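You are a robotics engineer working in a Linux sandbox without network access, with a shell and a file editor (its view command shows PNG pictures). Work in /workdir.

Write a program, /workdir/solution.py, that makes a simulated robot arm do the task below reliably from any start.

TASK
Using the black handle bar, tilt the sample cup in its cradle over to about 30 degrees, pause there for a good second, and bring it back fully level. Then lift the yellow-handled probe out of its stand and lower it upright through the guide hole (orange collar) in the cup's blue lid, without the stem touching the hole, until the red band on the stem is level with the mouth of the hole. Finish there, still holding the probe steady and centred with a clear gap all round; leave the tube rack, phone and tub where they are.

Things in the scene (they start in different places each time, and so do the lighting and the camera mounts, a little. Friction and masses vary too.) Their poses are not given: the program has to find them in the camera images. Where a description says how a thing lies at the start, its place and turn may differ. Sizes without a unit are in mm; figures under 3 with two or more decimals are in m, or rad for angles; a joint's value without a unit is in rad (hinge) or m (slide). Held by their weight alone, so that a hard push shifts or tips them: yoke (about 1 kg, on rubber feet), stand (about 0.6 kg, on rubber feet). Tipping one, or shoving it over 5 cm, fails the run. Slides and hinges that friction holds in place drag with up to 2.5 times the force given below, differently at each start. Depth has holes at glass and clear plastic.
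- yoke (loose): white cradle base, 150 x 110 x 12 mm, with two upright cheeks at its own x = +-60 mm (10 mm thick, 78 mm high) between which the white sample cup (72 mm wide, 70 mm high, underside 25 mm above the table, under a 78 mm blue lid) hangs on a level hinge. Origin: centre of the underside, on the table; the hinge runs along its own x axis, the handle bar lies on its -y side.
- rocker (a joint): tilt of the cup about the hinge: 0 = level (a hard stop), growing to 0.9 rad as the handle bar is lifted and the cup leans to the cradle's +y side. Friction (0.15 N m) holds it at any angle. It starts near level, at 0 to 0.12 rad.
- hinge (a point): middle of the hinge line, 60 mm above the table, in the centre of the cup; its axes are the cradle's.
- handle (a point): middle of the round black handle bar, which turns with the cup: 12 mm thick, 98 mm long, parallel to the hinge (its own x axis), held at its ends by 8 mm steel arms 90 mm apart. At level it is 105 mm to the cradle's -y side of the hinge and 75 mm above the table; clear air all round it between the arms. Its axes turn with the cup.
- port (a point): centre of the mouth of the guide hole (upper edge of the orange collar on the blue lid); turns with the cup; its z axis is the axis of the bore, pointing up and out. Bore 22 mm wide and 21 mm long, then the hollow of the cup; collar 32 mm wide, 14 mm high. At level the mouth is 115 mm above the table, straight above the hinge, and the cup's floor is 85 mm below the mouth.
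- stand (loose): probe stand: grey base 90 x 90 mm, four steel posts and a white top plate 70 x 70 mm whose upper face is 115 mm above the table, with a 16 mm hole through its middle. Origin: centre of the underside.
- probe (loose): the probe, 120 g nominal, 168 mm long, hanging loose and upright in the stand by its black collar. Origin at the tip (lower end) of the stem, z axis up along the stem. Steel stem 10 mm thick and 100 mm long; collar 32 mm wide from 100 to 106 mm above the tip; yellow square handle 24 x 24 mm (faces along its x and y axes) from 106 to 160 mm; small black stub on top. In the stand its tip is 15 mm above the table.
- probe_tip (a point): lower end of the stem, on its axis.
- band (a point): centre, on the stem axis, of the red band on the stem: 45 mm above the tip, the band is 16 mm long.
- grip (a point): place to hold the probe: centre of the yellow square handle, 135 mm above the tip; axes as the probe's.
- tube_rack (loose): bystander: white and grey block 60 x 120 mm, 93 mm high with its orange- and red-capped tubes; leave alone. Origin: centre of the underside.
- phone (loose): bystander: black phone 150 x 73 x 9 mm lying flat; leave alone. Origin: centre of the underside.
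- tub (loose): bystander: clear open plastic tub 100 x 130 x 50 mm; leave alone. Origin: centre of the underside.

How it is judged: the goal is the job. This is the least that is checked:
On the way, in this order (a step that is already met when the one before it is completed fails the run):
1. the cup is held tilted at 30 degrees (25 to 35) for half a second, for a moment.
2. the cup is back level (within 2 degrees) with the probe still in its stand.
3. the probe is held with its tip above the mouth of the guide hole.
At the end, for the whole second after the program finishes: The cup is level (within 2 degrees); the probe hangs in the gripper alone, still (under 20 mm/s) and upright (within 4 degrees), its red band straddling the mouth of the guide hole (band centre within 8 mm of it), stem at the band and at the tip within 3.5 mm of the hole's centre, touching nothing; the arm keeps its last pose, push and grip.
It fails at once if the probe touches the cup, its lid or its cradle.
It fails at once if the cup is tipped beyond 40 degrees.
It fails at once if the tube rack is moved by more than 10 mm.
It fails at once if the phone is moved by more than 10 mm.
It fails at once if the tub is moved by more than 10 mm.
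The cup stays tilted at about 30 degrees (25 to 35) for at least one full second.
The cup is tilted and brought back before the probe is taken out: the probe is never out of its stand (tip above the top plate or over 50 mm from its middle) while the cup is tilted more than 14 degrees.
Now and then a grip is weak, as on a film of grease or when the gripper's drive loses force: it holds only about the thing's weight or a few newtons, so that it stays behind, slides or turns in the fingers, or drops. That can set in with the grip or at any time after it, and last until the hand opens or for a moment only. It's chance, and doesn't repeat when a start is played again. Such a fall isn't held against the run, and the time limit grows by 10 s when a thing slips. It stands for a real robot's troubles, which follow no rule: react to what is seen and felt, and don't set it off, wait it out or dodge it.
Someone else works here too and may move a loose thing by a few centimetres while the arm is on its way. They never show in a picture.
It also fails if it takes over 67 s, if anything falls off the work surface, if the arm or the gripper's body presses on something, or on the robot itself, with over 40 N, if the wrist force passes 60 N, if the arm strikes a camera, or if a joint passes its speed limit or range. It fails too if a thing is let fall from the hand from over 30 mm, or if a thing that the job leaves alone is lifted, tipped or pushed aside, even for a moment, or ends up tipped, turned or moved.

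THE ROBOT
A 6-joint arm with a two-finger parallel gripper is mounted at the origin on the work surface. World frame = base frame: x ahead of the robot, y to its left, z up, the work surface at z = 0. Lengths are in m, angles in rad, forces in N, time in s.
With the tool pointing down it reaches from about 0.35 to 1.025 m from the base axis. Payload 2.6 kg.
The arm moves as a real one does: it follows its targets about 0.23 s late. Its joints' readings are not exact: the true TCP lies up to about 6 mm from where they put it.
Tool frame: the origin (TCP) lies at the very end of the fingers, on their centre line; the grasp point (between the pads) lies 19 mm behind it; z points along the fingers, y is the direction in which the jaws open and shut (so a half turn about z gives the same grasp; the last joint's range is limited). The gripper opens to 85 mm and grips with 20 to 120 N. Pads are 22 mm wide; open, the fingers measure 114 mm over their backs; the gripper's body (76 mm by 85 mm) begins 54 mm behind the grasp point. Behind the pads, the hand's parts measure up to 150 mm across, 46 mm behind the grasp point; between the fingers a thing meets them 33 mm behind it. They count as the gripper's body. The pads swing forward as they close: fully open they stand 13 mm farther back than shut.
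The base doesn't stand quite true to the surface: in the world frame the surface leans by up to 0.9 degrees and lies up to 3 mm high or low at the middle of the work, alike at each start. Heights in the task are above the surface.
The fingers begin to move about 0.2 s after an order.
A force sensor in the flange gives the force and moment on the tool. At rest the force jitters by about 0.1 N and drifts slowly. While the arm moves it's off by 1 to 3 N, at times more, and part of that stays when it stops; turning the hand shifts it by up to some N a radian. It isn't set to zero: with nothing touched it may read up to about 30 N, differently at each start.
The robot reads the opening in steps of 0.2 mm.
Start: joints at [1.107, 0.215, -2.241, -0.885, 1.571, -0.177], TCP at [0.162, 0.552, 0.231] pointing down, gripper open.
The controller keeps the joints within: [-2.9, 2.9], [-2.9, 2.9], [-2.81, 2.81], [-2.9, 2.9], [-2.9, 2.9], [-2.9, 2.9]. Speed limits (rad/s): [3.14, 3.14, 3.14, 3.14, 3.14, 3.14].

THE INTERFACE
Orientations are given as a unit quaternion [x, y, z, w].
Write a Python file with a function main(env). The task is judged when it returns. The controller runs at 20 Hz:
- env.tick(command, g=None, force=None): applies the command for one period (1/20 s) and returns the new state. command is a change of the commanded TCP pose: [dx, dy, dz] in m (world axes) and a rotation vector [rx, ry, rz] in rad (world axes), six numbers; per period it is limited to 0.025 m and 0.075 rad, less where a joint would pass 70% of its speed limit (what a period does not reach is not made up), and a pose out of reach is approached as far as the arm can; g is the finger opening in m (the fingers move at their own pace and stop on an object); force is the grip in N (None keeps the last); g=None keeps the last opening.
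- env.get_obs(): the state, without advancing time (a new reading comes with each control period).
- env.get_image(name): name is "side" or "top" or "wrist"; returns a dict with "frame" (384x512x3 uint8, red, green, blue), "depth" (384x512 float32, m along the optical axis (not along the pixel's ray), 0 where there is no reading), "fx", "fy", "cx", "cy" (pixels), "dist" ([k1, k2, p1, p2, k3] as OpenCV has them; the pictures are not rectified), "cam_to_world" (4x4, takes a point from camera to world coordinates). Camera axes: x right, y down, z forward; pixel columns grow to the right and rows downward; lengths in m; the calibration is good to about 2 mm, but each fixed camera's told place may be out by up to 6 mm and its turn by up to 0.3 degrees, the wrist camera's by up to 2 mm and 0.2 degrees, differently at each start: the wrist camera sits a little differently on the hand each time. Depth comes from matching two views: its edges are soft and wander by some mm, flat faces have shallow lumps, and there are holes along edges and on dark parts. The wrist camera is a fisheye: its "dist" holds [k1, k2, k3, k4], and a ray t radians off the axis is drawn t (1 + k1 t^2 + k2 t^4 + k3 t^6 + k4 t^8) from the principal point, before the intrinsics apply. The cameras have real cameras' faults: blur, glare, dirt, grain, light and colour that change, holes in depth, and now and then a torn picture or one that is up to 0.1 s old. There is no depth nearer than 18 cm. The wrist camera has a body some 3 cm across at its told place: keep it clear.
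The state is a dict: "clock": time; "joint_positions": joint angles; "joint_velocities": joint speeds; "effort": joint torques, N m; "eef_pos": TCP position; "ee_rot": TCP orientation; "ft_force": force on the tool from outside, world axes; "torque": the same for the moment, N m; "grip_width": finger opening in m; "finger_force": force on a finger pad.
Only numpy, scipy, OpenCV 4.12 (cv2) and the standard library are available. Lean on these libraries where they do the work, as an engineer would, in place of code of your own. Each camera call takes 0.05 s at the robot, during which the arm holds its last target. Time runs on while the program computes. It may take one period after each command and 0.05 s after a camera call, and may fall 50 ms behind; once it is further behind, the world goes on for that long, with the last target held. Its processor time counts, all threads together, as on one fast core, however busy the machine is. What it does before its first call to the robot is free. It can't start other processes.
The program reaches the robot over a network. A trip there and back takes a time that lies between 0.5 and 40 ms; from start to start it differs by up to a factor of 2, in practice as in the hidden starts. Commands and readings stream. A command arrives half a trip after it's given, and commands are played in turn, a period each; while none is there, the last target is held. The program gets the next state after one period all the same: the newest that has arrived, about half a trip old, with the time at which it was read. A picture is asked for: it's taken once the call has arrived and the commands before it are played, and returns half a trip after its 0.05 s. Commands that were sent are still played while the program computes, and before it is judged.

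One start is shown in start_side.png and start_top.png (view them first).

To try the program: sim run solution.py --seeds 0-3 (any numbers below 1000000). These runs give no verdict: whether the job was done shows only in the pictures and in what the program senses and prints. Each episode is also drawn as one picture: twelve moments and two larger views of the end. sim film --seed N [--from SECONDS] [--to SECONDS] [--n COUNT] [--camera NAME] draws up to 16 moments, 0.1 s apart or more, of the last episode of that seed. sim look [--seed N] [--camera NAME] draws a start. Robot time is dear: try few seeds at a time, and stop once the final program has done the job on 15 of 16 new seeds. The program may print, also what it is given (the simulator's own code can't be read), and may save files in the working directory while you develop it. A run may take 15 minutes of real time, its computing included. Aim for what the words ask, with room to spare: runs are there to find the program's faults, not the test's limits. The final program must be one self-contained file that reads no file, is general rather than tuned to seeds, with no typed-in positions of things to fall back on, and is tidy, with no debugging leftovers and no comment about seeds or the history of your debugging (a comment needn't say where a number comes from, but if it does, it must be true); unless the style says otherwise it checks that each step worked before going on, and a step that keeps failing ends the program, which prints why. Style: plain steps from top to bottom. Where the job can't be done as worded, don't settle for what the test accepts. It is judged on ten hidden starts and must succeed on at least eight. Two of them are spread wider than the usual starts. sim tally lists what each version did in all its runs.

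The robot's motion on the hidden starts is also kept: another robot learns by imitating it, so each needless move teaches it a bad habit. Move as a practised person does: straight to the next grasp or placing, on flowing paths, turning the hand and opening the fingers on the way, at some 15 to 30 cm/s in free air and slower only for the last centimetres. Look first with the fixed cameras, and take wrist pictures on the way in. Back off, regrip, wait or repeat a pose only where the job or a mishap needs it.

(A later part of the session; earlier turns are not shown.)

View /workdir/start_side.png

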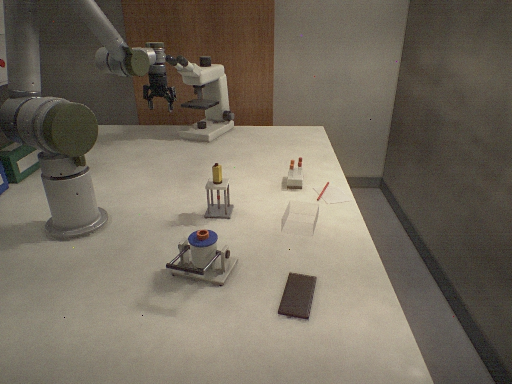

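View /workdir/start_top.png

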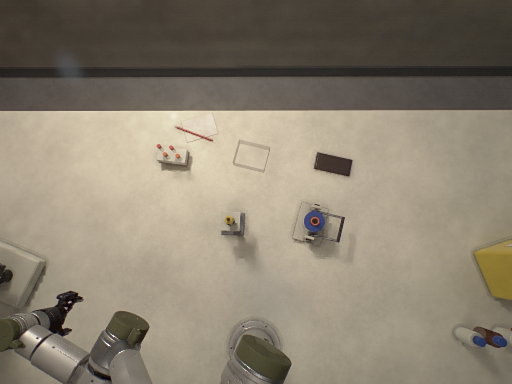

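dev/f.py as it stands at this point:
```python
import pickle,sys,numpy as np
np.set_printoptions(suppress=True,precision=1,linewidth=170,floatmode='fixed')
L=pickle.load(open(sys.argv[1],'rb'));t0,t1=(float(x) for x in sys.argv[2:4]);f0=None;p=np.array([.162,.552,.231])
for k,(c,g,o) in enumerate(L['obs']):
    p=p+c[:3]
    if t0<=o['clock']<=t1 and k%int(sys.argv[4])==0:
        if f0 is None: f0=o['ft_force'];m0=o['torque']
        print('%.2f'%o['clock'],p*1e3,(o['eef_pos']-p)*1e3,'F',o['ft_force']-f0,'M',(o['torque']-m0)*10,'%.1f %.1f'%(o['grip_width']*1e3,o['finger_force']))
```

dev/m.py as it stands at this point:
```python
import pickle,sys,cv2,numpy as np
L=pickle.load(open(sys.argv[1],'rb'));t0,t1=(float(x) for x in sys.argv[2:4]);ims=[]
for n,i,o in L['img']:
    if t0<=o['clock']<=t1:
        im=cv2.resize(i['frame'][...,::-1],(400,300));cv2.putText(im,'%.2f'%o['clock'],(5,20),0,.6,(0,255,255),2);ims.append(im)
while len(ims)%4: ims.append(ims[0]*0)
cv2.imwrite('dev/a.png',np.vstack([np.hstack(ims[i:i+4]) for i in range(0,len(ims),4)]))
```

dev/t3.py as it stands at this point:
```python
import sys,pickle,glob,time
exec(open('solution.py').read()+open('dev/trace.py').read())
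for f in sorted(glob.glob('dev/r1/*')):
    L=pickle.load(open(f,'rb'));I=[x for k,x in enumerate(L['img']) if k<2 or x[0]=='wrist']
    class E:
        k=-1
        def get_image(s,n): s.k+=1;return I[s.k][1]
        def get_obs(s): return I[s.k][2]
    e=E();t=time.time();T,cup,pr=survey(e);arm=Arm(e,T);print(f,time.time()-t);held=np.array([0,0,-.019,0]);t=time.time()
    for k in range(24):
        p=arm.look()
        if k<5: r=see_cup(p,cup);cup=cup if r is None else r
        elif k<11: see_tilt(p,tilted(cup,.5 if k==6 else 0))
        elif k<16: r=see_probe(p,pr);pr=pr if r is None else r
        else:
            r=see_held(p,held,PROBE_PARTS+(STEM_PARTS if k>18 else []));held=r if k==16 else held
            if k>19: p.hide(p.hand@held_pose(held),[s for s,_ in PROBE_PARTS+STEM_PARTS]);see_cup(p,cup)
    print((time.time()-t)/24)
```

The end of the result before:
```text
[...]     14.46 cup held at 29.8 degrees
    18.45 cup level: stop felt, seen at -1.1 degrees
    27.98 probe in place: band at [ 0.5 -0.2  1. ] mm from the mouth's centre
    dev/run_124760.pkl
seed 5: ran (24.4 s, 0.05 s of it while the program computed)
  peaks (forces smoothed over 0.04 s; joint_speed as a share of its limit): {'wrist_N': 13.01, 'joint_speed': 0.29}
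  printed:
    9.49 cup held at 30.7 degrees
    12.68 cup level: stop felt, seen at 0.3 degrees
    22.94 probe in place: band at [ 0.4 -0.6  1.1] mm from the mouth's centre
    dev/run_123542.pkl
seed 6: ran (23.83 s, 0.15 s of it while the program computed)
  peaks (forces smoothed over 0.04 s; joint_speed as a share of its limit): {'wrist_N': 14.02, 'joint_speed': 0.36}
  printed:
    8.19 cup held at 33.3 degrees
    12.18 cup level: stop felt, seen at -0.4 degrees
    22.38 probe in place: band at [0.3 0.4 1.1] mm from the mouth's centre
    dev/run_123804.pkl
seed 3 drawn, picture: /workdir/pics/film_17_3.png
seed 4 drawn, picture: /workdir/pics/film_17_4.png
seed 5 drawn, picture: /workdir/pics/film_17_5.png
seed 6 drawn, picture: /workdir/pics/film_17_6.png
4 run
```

```bash
cd /workdir; mkdir -p dev/r2; cp dev/run_* dev/r2; cat > dev/replay.py <<'E'
import sys,pickle,builtins
exec(open('solution.py').read()+open('dev/trace.py').read())
for f in sys.argv[1:]:
    L=pickle.load(open(f,'rb'))
    class E:
        o=L['img'][0][2]
        def get_image(s,n): m,i,s.o=L['img'].pop(0);assert m==n;return i
        def get_obs(s): return s.o
        def tick(s,c,g=None,force=None): s.o=L['obs'].pop(0)[2];return s.o
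    e=E();print=lambda *a:builtins.print('%.2f'%e.o['clock'],*a);print(f)
    try: main(e)
    except (IndexError,AssertionError): print('diverged')
E
python3 dev/replay.py dev/run_125070.pkl dev/run_124760.pkl dev/run_123804.pkl;python3 dev/f.py dev/run_125070.pkl 9.7 13.2 1; python3 dev/f.py dev/run_124760.pkl 4.7 8.2 3; python3 dev/m.py dev/run_125070.pkl 14 19
```

View /workdir/dev/a.png

```text
0.07 dev/run_125070.pkl
3.88 see_cup z238 ([563.1, -238.2, 65.3], [2.6, 3.6]) [0.94]
4.26 see_cup z232 ([563.8, -238.1, 64.7], [2.6, 4.7]) [0.97]
4.69 see_cup z187 ([563.7, -237.9, 64.4], [2.6, 5.1]) [0.98]
5.08 see_cup z143 ([563.4, -237.5, 64.2], [2.5, 4.5]) [0.95]
5.91 see_cup z76 ([563.0, -236.8, 63.8], [2.5, 4.5]) [1.0]
6.79 see_tilt z71 ([563.0, -235.9, 63.8], [2.5, 2.0]) [1.0]
8.72 see_tilt z115 ([563.4, -233.0, 63.8], [2.2, 28.0]) [0.98]
9.12 see_tilt z115 ([563.4, -233.0, 63.8], [2.2, 27.9]) [0.98]
9.50 see_tilt z114 ([563.4, -233.0, 63.8], [2.1, 27.8]) [0.98]
9.80 cup held at 30.4 degrees
13.53 see_tilt z130 ([564.8, -238.7, 63.8], [2.6, 0.3]) [0.99]
13.53 cup level: stop felt, seen at 0.3 degrees
16.02 see_probe z256 None [0.0, 0.0, 0.0]
16.35 see_probe z256 None [0.21, 0.16, 0.23]
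16.73 see_probe z232 None [0.0, 0.0, 0.0]
17.07 see_probe z205 None [0.0, 0.0, 0.0]
17.45 see_probe z205 None [0.0, 0.0, 0.0]
17.79 see_probe z206 None [0.0, 0.0, 0.0]
18.18 see_probe z205 None [0.0, 0.0, 0.0]
18.51 see_probe z208 None [0.0, 0.0, 0.0]
18.89 see_probe z205 None [0.0, 0.0, 0.0]
19.23 see_probe z208 None [0.0, 0.0, 0.0]
19.61 see_probe z204 None [0.0, 0.0, 0.0]
19.94 see_probe z207 None [0.0, 0.0, 0.0]
20.33 see_probe z205 None [0.0, 0.0, 0.0]
20.67 see_probe z208 None [0.0, 0.0, 0.0]
21.05 see_probe z205 None [0.0, 0.0, 0.0]
21.38 see_probe z208 None [0.0, 0.0, 0.0]
21.77 see_probe z204 None [0.0, 0.0, 0.0]
22.10 see_probe z207 None [0.0, 0.0, 0.0]
22.40 stopped: the wrist camera cannot line the hand up on the thing to be grasped
0.07 dev/run_124760.pkl
1.99 see_cup z236 ([487.0, 281.3, 64.3], [-20.9, 5.3]) [0.66]
2.38 see_cup z231 ([487.6, 282.4, 64.0], [-20.3, 6.1]) [0.97]
2.83 see_cup z190 ([487.3, 282.9, 63.4], [-20.3, 5.8]) [0.98]
3.23 see_cup z146 ([487.0, 283.8, 63.0], [-20.2, 4.5]) [0.92]
4.17 see_cup z75 ([485.1, 285.1, 62.3], [-20.2, 4.5]) [0.93]
5.07 see_tilt z69 ([487.6, 285.3, 62.3], [-21.8, 2.5]) [0.96]
7.01 see_tilt z119 ([486.3, 282.2, 62.3], [-18.0, 32.1]) [0.88]
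7.41 see_tilt z119 ([486.0, 282.6, 62.3], [-19.0, 33.1]) [0.89]
7.81 see_tilt z115 ([486.3, 283.1, 62.3], [-19.4, 30.9]) [0.96]
8.11 the bar slipped while tilting; taking it again
9.20 see_tilt z173 ([486.5, 285.4, 62.2], [-20.8, 28.7]) [0.96]
9.34 see_cup z203 ([486.9, 285.6, 63.2], [-20.9, 29.0]) [0.96]
9.73 see_cup z236 ([487.2, 285.3, 63.2], [-21.0, 29.3]) [0.96]
10.18 see_cup z217 ([487.0, 285.2, 63.2], [-21.0, 29.3]) [0.99]
10.58 see_cup z176 ([486.9, 285.8, 63.1], [-20.9, 28.1]) [0.92]
11.47 see_cup z117 ([486.7, 285.4, 63.0], [-20.9, 28.1]) [0.95]
12.37 see_tilt z111 ([487.6, 286.3, 63.0], [-21.4, 26.7]) [0.98]
13.36 see_tilt z113 ([487.0, 286.4, 63.0], [-21.1, 28.1]) [0.98]
13.76 see_tilt z113 ([487.1, 286.9, 63.0], [-21.0, 28.4]) [0.98]
14.16 see_tilt z114 ([486.9, 286.9, 63.0], [-20.8, 29.4]) [0.96]
14.46 cup held at 29.8 degrees
18.45 see_tilt z130 ([486.9, 286.1, 63.0], [-21.7, -1.1]) [0.91]
18.45 cup level: stop felt, seen at -1.1 degrees
19.59 see_probe z250 ([546.5, -85.4, 20.0], [-14.7]) [0.85]
19.88 see_probe z255 ([546.9, -84.8, 19.9], [-11.6]) [0.72, 0.75, 0.75]
20.28 see_probe z236 ([547.2, -84.8, 19.5], [-13.6]) [0.94]
21.43 see_probe z149 ([546.4, -84.4, 18.7], [-14.1]) [0.83]
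22.18 see_held z143 ([-0.5, 0.2, -17.9], [0.2]) [0.73, 0.78]
22.77 see_held z156 ([-0.6, -0.2, -17.9], [0.1]) [0.97]
23.41 see_held z227 ([-0.5, -0.1, -17.8], [0.3]) [0.89]
24.91 see_held z291 ([-0.5, -0.4, -17.9], [0.4]) [0.84]
24.91 see_cup z291 ([487.3, 285.6, 63.8], [-21.1, 1.0]) [0.96]
25.36 see_held z287 ([-0.6, -0.1, -17.9], [0.4]) [0.87]
25.36 see_cup z287 ([486.6, 287.0, 64.0], [-21.1, -0.4]) [0.91]
26.05 see_held z259 ([-0.6, -0.4, -18.0], [0.4]) [0.88]
26.05 see_cup z259 ([486.4, 287.0, 63.7], [-21.3, -0.3]) [0.9]
26.74 see_held z239 ([-0.6, -0.4, -18.0], [0.6]) [0.69, 0.81]
26.74 see_cup z239 ([486.3, 287.0, 63.6], [-21.4, -0.4]) [0.9]
27.98 see_held z198 ([-0.5, -0.8, -17.9], [0.2]) [0.93]
27.98 see_cup z198 ([486.0, 287.0, 63.3], [-21.4, -0.4]) [0.92]
27.98 probe in place: band at [ 0.5 -0.2  1. ] mm from the mouth's centre
0.07 dev/run_123804.pkl
2.36 see_cup z236 ([499.3, 177.5, 66.6], [-6.9, 5.8]) [0.91]
2.69 see_cup z233 ([499.8, 177.5, 66.2], [-6.8, 6.4]) [0.94]
3.12 see_cup z195 ([499.7, 177.8, 65.6], [-7.0, 7.3]) [0.99]
3.49 see_cup z150 ([499.2, 178.6, 65.2], [-7.0, 6.1]) [0.94]
4.38 see_cup z84 ([497.7, 179.2, 64.6], [-7.0, 6.1]) [0.95]
5.26 see_tilt z74 ([499.2, 180.1, 64.6], [-8.2, 4.2]) [0.94]
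7.13 see_tilt z118 ([500.6, 177.1, 64.6], [-6.1, 31.4]) [0.92]
7.51 see_tilt z119 ([501.1, 176.5, 64.6], [-5.9, 31.9]) [0.88]
7.89 see_tilt z118 ([500.6, 176.4, 64.6], [-7.0, 30.7]) [0.9]
8.19 cup held at 33.3 degrees
12.18 see_tilt z123 ([499.5, 178.7, 64.5], [-7.4, -0.4]) [0.95]
12.18 cup level: stop felt, seen at -0.4 degrees
13.26 see_probe z247 ([498.5, -196.4, 20.7], [-25.7]) [0.87]
13.53 see_probe z254 ([499.4, -196.4, 20.5], [-19.8]) [0.81]
13.91 see_probe z237 ([499.5, -196.5, 20.2], [-22.2]) [0.78, 0.77, 0.79]
15.04 see_probe z150 ([498.9, -195.8, 19.5], [-22.3]) [0.92]
15.78 see_held z143 ([-0.6, 0.1, -18.1], [0.1]) [0.79, 0.83]
16.36 see_held z157 ([-0.4, 0.1, -17.9], [0.3]) [0.82]
16.93 see_held z222 ([-0.2, 0.2, -17.6], [0.6]) [0.67, 0.64]
18.46 see_held z291 ([-0.2, 0.1, -17.7], [0.9]) [0.83]
18.46 see_cup z291 ([500.2, 179.0, 66.3], [-7.1, -0.3]) [0.91]
18.89 see_held z287 ([-0.2, 0.3, -17.7], [0.8]) [0.86]
18.89 see_cup z287 ([499.4, 179.7, 66.4], [-7.0, -0.8]) [0.91]
19.57 see_held z261 ([-0.2, 0.3, -17.7], [0.9]) [0.75, 0.81]
19.57 see_cup z261 ([499.1, 179.7, 66.1], [-7.0, -0.3]) [0.9]
19.91 see_held z257 ([-0.2, 0.3, -17.6], [1.1]) [0.74, 0.77]
19.91 see_cup z257 ([499.1, 179.7, 66.1], [-7.1, -0.3]) [0.88]
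20.23 see_held z256 ([-0.2, 0.3, -17.6], [1.1]) [0.79, 0.81]
20.23 see_cup z256 ([499.0, 179.6, 66.1], [-7.1, -0.3]) [0.88]
20.51 see_held z256 ([-0.2, 0.2, -17.6], [1.2]) [0.82]
20.51 see_cup z256 ([499.1, 179.6, 66.1], [-7.1, -0.3]) [0.9]
21.19 see_held z242 ([-0.3, 0.3, -17.7], [1.2]) [0.68, 0.76]
21.19 see_cup z242 ([499.0, 179.6, 65.9], [-7.0, -0.3]) [0.88]
22.38 see_held z201 ([-0.3, -0.0, -17.7], [0.9]) [0.9]
22.38 see_cup z201 ([498.7, 179.6, 65.7], [-7.1, -0.3]) [0.88]
22.38 probe in place: band at [0.3 0.4 1.1] mm from the mouth's centre
9.70 [ 565.1 -329.2  110.9] [0.9 3.1 1.1] F [0.0 0.0 0.0] M [0.0 0.0 0.0] 10.7 30.1
9.75 [ 565.1 -329.5  110.9] [0.9 3.4 1.1] F [0.6 0.0 0.3] M [-0.0 -0.1 -0.2] 10.7 30.1
9.80 [ 565.1 -329.7  110.9] [0.9 3.6 1.1] F [0.5 0.1 0.2] M [ 0.0 -0.2 -0.0] 10.7 30.1
9.85 [ 565.1 -330.2  110.7] [0.9 4.0 1.2] F [ 1.2  0.6 -0.2] M [ 1.1 -1.4  0.6] 10.7 30.1
9.90 [ 565.1 -330.7  110.2] [0.9 4.5 1.7] F [ 1.8  0.7 -0.1] M [ 1.7 -2.5  1.2] 10.7 30.1
9.95 [ 565.1 -331.4  109.3] [0.9 5.1 2.5] F [ 2.5  1.2 -0.1] M [ 2.8 -3.5  1.8] 10.7 30.1
10.00 [ 565.1 -332.2  108.3] [0.8 5.9 3.4] F [ 3.5  2.0 -0.9] M [ 4.4 -5.1  2.8] 10.7 30.1
10.05 [ 565.1 -333.2  106.9] [0.8 6.7 4.6] F [ 3.3  2.4 -1.0] M [ 4.3 -4.9  2.7] 10.7 30.1
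10.10 [ 565.2 -334.2  105.2] [0.7 7.4 5.6] F [4.8 1.9 0.3] M [ 2.4 -6.2  3.2] 10.7 30.2
10.15 [ 565.2 -335.4  103.3] [0.2 7.8 5.9] F [ 3.9 -0.4  2.0] M [-0.8 -6.1  2.4] 10.7 30.3
10.20 [ 565.3 -336.4  101.5] [-0.5  8.0  5.5] F [ 3.2 -0.6  1.6] M [-0.9 -5.7  1.7] 10.7 30.5
10.25 [ 565.5 -337.4   99.9] [-0.8  8.3  5.5] F [ 3.2 -0.9  1.5] M [-0.1 -4.9  1.0] 10.7 30.5
10.30 [ 565.7 -338.3   98.3] [-0.9  8.4  5.6] F [ 2.6 -0.1  2.1] M [ 0.5 -5.0  1.0] 10.7 30.5
10.35 [ 565.9 -339.1   96.6] [-1.0  8.4  5.4] F [3.1 0.4 0.6] M [ 1.9 -5.3  1.0] 10.7 30.5
10.40 [ 566.1 -339.9   95.0] [-1.1  8.4  5.2] F [3.0 2.0 0.1] M [ 3.2 -4.9  0.8] 10.7 30.4
10.45 [ 566.3 -340.7   93.3] [-1.2  8.4  5.0] F [2.1 1.4 0.1] M [ 4.3 -4.5  0.4] 10.7 30.4
10.50 [ 566.4 -341.4   91.6] [-1.3  8.4  4.8] F [2.0 2.0 0.6] M [ 5.5 -4.2  0.1] 10.7 30.4
10.55 [ 566.6 -342.1   89.9] [-1.4  8.4  4.7] F [ 2.5  2.7 -1.2] M [ 6.5 -3.6 -0.3] 10.7 30.4
10.60 [ 566.8 -342.8   88.1] [-1.5  8.4  4.5] F [ 2.0  2.5 -1.6] M [ 7.3 -3.2 -0.6] 10.7 30.4
10.65 [ 567.0 -343.4   86.3] [-1.6  8.4  4.4] F [ 1.1  3.3 -3.4] M [ 8.2 -2.7 -0.8] 10.7 30.3
10.70 [ 567.1 -344.0   84.5] [-1.7  8.5  4.3] F [ 2.0  3.2 -2.3] M [ 8.9 -2.3 -1.1] 10.7 30.3
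10.75 [ 567.3 -344.6   82.6] [-1.8  8.5  4.2] F [ 2.1  4.0 -3.2] M [ 9.6 -1.9 -1.4] 10.7 30.3
10.80 [ 567.4 -345.1   80.7] [-1.9  8.5  4.1] F [ 0.7  4.3 -2.6] M [10.2 -1.4 -1.5] 10.7 30.3
10.85 [ 567.6 -345.6   78.7] [-2.0  8.6  4.0] F [ 1.5  5.1 -3.2] M [10.8 -1.0 -1.7] 10.7 30.3
10.90 [ 567.7 -346.1   76.8] [-2.1  8.6  3.9] F [ 0.2  4.6 -3.3] M [11.3 -0.5 -2.0] 10.7 30.2
10.95 [ 567.9 -346.5   75.1] [-2.2  8.6  3.5] F [ 0.4  5.4 -4.6] M [11.9  0.0 -1.9] 10.7 30.2
11.00 [ 568.0 -346.8   73.7] [-2.3  8.6  2.8] F [ 0.8  4.8 -3.9] M [12.3  0.4 -2.1] 10.7 30.2
11.05 [ 568.2 -347.1   72.6] [-2.4  8.6  1.8] F [-0.6  6.0 -3.6] M [13.2  0.9 -2.3] 10.7 30.2
11.10 [ 568.3 -347.4   71.7] [-2.4  8.7  0.6] F [-0.0  6.4 -4.6] M [14.2  1.3 -2.4] 10.7 30.2
11.15 [ 568.4 -347.7   71.1] [-2.5  8.7 -0.6] F [-0.3  6.0 -5.0] M [15.1  1.7 -2.4] 10.7 30.1
11.20 [ 568.5 -348.0   70.8] [-2.6  8.8 -2.0] F [-0.3  7.9 -4.8] M [16.1  2.1 -2.4] 10.7 30.1
11.25 [ 568.6 -348.2   70.7] [-2.7  9.0 -3.3] F [-1.5  8.7 -5.6] M [17.1  2.5 -2.4] 10.7 30.1
11.30 [ 568.7 -348.5   70.5] [-2.8  9.1 -4.4] F [-1.2  8.0 -6.2] M [17.9  3.1 -2.5] 10.7 30.1
11.35 [ 568.9 -348.5   70.3] [-2.7  8.9 -5.1] F [-1.6 10.9 -6.3] M [20.8  3.1 -2.3] 10.7 30.0
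11.40 [ 568.9 -348.5   70.1] [-2.4  7.8 -4.6] F [-0.8  9.1 -9.9] M [18.2  2.1 -1.8] 10.7 29.6
11.45 [ 569.0 -348.5   69.8] [-2.1  6.0 -3.6] F [-1.5  9.1 -9.8] M [16.7  2.6 -1.3] 10.7 29.6
11.50 [ 569.0 -348.4   69.3] [-1.8  4.1 -2.3] F [ -1.5   8.1 -10.3] M [15.2  3.1 -1.0] 10.7 29.5
11.55 [ 569.0 -348.1   68.7] [-1.4  2.5 -0.9] F [ -1.2   7.6 -10.0] M [14.5  3.3 -0.8] 10.7 29.5
11.60 [ 568.9 -347.6   67.9] [-1.1  1.2  0.2] F [ -1.5   7.8 -10.7] M [14.1  3.5 -0.6] 10.7 29.5
11.65 [ 568.8 -347.0   67.1] [-0.8 -0.0  1.3] F [ -1.1   7.9 -10.8] M [13.7  3.6 -0.6] 10.7 29.5
11.70 [ 568.7 -346.4   66.2] [-0.5 -1.1  2.2] F [ -1.8   7.5 -11.2] M [13.4  4.0 -0.6] 10.7 29.5
11.75 [ 568.5 -345.6   65.3] [-0.2 -2.0  3.1] F [ -2.3   8.1 -10.0] M [14.1  5.4 -0.4] 10.7 29.6
11.80 [ 568.4 -344.9   64.4] [ 0.1 -2.9  4.0] F [-3.1  8.1 -8.6] M [13.9  6.5 -0.5] 10.7 29.7
11.85 [ 568.2 -344.2   63.4] [ 0.3 -3.6  4.8] F [-3.1  7.6 -8.6] M [12.9  7.2 -0.3] 10.7 29.8
11.90 [ 568.0 -343.4   62.4] [ 0.5 -4.4  5.6] F [-3.0  6.8 -8.6] M [11.0  7.3 -0.3] 10.7 29.8
11.95 [ 567.8 -342.7   61.4] [ 0.7 -5.1  6.6] F [-2.8  6.2 -8.4] M [ 9.1  7.9 -0.3] 10.7 29.8
12.00 [ 567.6 -341.9   60.4] [ 0.9 -5.8  7.5] F [-3.4  4.9 -8.0] M [ 6.7  8.6 -0.3] 10.7 29.8
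12.05 [ 567.4 -341.2   59.4] [ 1.2 -6.5  8.5] F [-3.8  3.3 -8.0] M [ 4.2  8.5 -0.3] 10.7 29.8
12.10 [ 567.2 -340.4   58.3] [ 1.7 -7.0  9.6] F [-2.8  2.3 -8.2] M [2.3 6.9 0.1] 10.7 29.8
12.15 [ 567.0 -339.7   57.2] [ 2.4 -7.3 10.6] F [-2.5  1.7 -6.9] M [1.0 6.8 0.2] 10.7 30.0
12.20 [ 566.7 -339.1   56.0] [ 2.9 -7.4 10.7] F [-1.7  1.0 -6.2] M [-0.0  4.4  0.2] 10.7 30.1
12.25 [ 566.4 -338.5   55.0] [ 3.2 -7.1 10.3] F [-0.9  0.5 -5.6] M [ 0.3  3.9 -0.1] 10.7 30.0
12.30 [ 566.1 -338.0   54.1] [ 3.5 -6.7  9.7] F [-1.6  0.7 -5.5] M [ 0.7  3.8 -0.3] 10.7 30.0
12.35 [ 565.8 -337.6   53.3] [ 3.7 -6.4  9.0] F [-0.9  0.7 -5.0] M [ 0.7  3.3 -0.4] 10.7 30.0
12.40 [ 565.5 -337.3   52.7] [ 3.9 -6.1  8.4] F [-1.5  0.4  1.4] M [ 0.2  4.2 -0.6] 10.7 30.9
12.45 [ 565.2 -337.1   52.2] [ 4.4 -6.4  8.7] F [-5.4  1.4  5.2] M [ 3.5 12.0 -0.6] 10.7 30.9
12.50 [ 564.8 -336.9   53.4] [ 4.7 -6.8  7.3] F [-5.8 -0.5  8.6] M [-0.6 12.7 -0.5] 10.7 31.3
12.55 [ 564.5 -336.6   53.1] [ 5.1 -7.2  7.4] F [-5.8 -0.7  9.7] M [-1.6 12.1 -0.4] 10.7 31.4
12.60 [ 564.2 -336.3   52.9] [ 5.4 -7.6  7.5] F [-3.9 -1.8 11.1] M [-3.7  9.4 -0.5] 10.7 31.6
12.65 [ 563.9 -336.0   52.6] [ 5.6 -7.8  7.8] F [-2.4 -3.7 12.8] M [-7.1  6.4 -0.6] 10.7 31.8
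12.70 [ 563.6 -335.8   52.3] [ 6.0 -7.6  8.0] F [-1.6 -3.1  3.0] M [-0.6  3.7 -1.3] 12.2 1.6
12.75 [ 563.3 -335.5   52.0] [ 4.3 -4.1  4.4] F [ 1.5  1.1 -2.6] M [ 1.7 -0.8 -1.0] 19.1 2.6
12.80 [ 563.2 -335.8   52.3] [ 2.2 -1.1  0.9] F [-1.4  5.8 -6.9] M [11.3  3.2 -1.2] 26.5 0.0
12.85 [ 563.9 -336.9   55.5] [ 0.3  0.4 -3.3] F [-0.7  5.4 -7.1] M [10.7  2.8 -1.1] 34.0 0.0
12.90 [ 564.5 -337.9   60.3] [-0.3  1.4 -7.9] F [-0.8  5.7 -6.9] M [10.6  2.9 -1.2] 41.4 0.0
12.95 [ 564.9 -338.6   66.8] [ -0.7   2.6 -14.3] F [ 0.3  5.7 -7.0] M [10.9  2.5 -1.1] 48.8 0.0
13.00 [ 565.2 -339.2   74.9] [ -1.2   3.2 -22.6] F [-0.6  5.5 -7.2] M [10.8  2.8 -1.2] 56.2 0.0
13.05 [ 565.4 -339.7   84.8] [ -1.7   3.5 -32.2] F [-0.4  5.4 -7.6] M [10.4  2.7 -1.1] 59.9 0.0
13.10 [ 565.5 -340.1   96.5] [ -2.3   4.1 -41.8] F [-1.1  5.4 -8.2] M [10.9  3.0 -1.1] 59.9 0.0
13.15 [ 565.6 -340.5  109.9] [ -2.2   4.3 -50.3] F [ 0.4  5.3 -8.5] M [10.8  2.6 -1.2] 59.9 0.0
13.20 [ 565.6 -340.8  123.2] [ -2.0   4.1 -56.7] F [-1.0  5.8 -7.6] M [10.6  2.7 -1.2] 59.9 0.0
4.83 [448.3 186.4  65.1] [ 0.9 -1.6  0.5] F [0.0 0.0 0.0] M [0.0 0.0 0.0] 15.5 0.0
4.97 [448.3 186.4  65.1] [ 0.8 -1.7  0.5] F [-0.3 -1.0  1.0] M [-2.4  0.9  0.0] 10.9 29.2
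5.22 [448.0 187.1  66.9] [ 1.0 -2.4 -1.2] F [ 1.0 -4.6  1.0] M [-9.5 -1.2  0.3] 10.9 29.3
5.37 [448.0 188.1  71.4] [-0.1 -2.0 -6.3] F [ 3.7 -3.5  4.0] M [-7.5 -7.9 -0.2] 10.9 29.6
5.52 [448.9 189.0  78.5] [ -4.7  -1.9 -13.9] F [ 2.7 -1.7 -2.9] M [-0.9 -6.4 -2.6] 10.9 30.1
5.67 [451.0 190.2  86.6] [ -7.3  -2.2 -17.8] F [ 1.3 -2.4 -1.4] M [-0.8 -4.4 -3.0] 10.9 30.3
5.82 [453.3 191.6  94.9] [ -8.7  -2.3 -19.7] F [-0.8 -2.4 -1.2] M [ 0.6 -2.2 -3.3] 10.9 30.1
5.97 [455.5 193.4 103.1] [ -9.1  -2.7 -20.4] F [-0.4 -1.4 -2.7] M [ 2.1 -2.1 -2.9] 10.9 29.6
6.12 [457.3 195.6 110.6] [ -9.2  -3.3 -20.4] F [-1.5 -0.4 -3.6] M [ 4.0 -2.4 -2.5] 10.9 29.3
6.27 [458.6 197.3 115.1] [ -8.8  -3.1 -17.5] F [-1.4 -0.1 -4.4] M [ 6.0 -3.0 -2.0] 10.9 29.2
6.42 [459.1 198.1 116.8] [ -7.7  -1.6 -12.8] F [-0.3  1.1 -4.7] M [ 8.1 -4.0 -1.8] 10.9 29.1
6.57 [459.2 198.0 116.8] [-6.8 -0.1 -8.9] F [-0.6  2.3 -4.8] M [ 9.3 -4.6 -1.7] 10.9 29.1
6.72 [459.0 198.1 116.8] [-4.7 -0.3 -5.6] F [-0.5  2.1 -7.1] M [10.8 -4.7 -0.8] 10.9 29.2
6.87 [458.0 198.3 115.9] [-1.3 -0.5 -1.5] F [-0.6  1.8 -7.7] M [10.9 -3.6 -0.4] 10.9 29.3
7.11 [456.3 198.5 113.9] [ 1.2 -0.6  1.7] F [-0.9  1.4 -7.4] M [10.5 -3.4 -0.2] 10.9 29.4
7.26 [454.4 198.6 111.8] [ 3.0 -0.6  3.9] F [-0.2  1.0 -6.6] M [ 8.9 -3.3  0.1] 10.9 29.4
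7.51 [452.5 198.6 109.6] [ 4.6 -0.2  6.0] F [-0.8 -0.5 -5.7] M [ 4.3 -2.4  0.3] 10.9 29.4
7.66 [451.0 198.6 107.7] [ 4.8 -0.8  6.2] F [-0.7 -3.2 -2.0] M [-2.6 -1.3  0.1] 10.9 29.4
7.91 [450.3 198.9 107.0] [ 2.5 -1.6  2.6] F [ 0.3 -3.9  0.2] M [-4.7 -3.1 -0.6] 10.9 29.6
8.06 [450.2 199.3 107.2] [ 2.0 -1.9  1.6] F [ 0.4 -4.5  0.6] M [-5.8 -2.8 -1.0] 10.9 29.7
```

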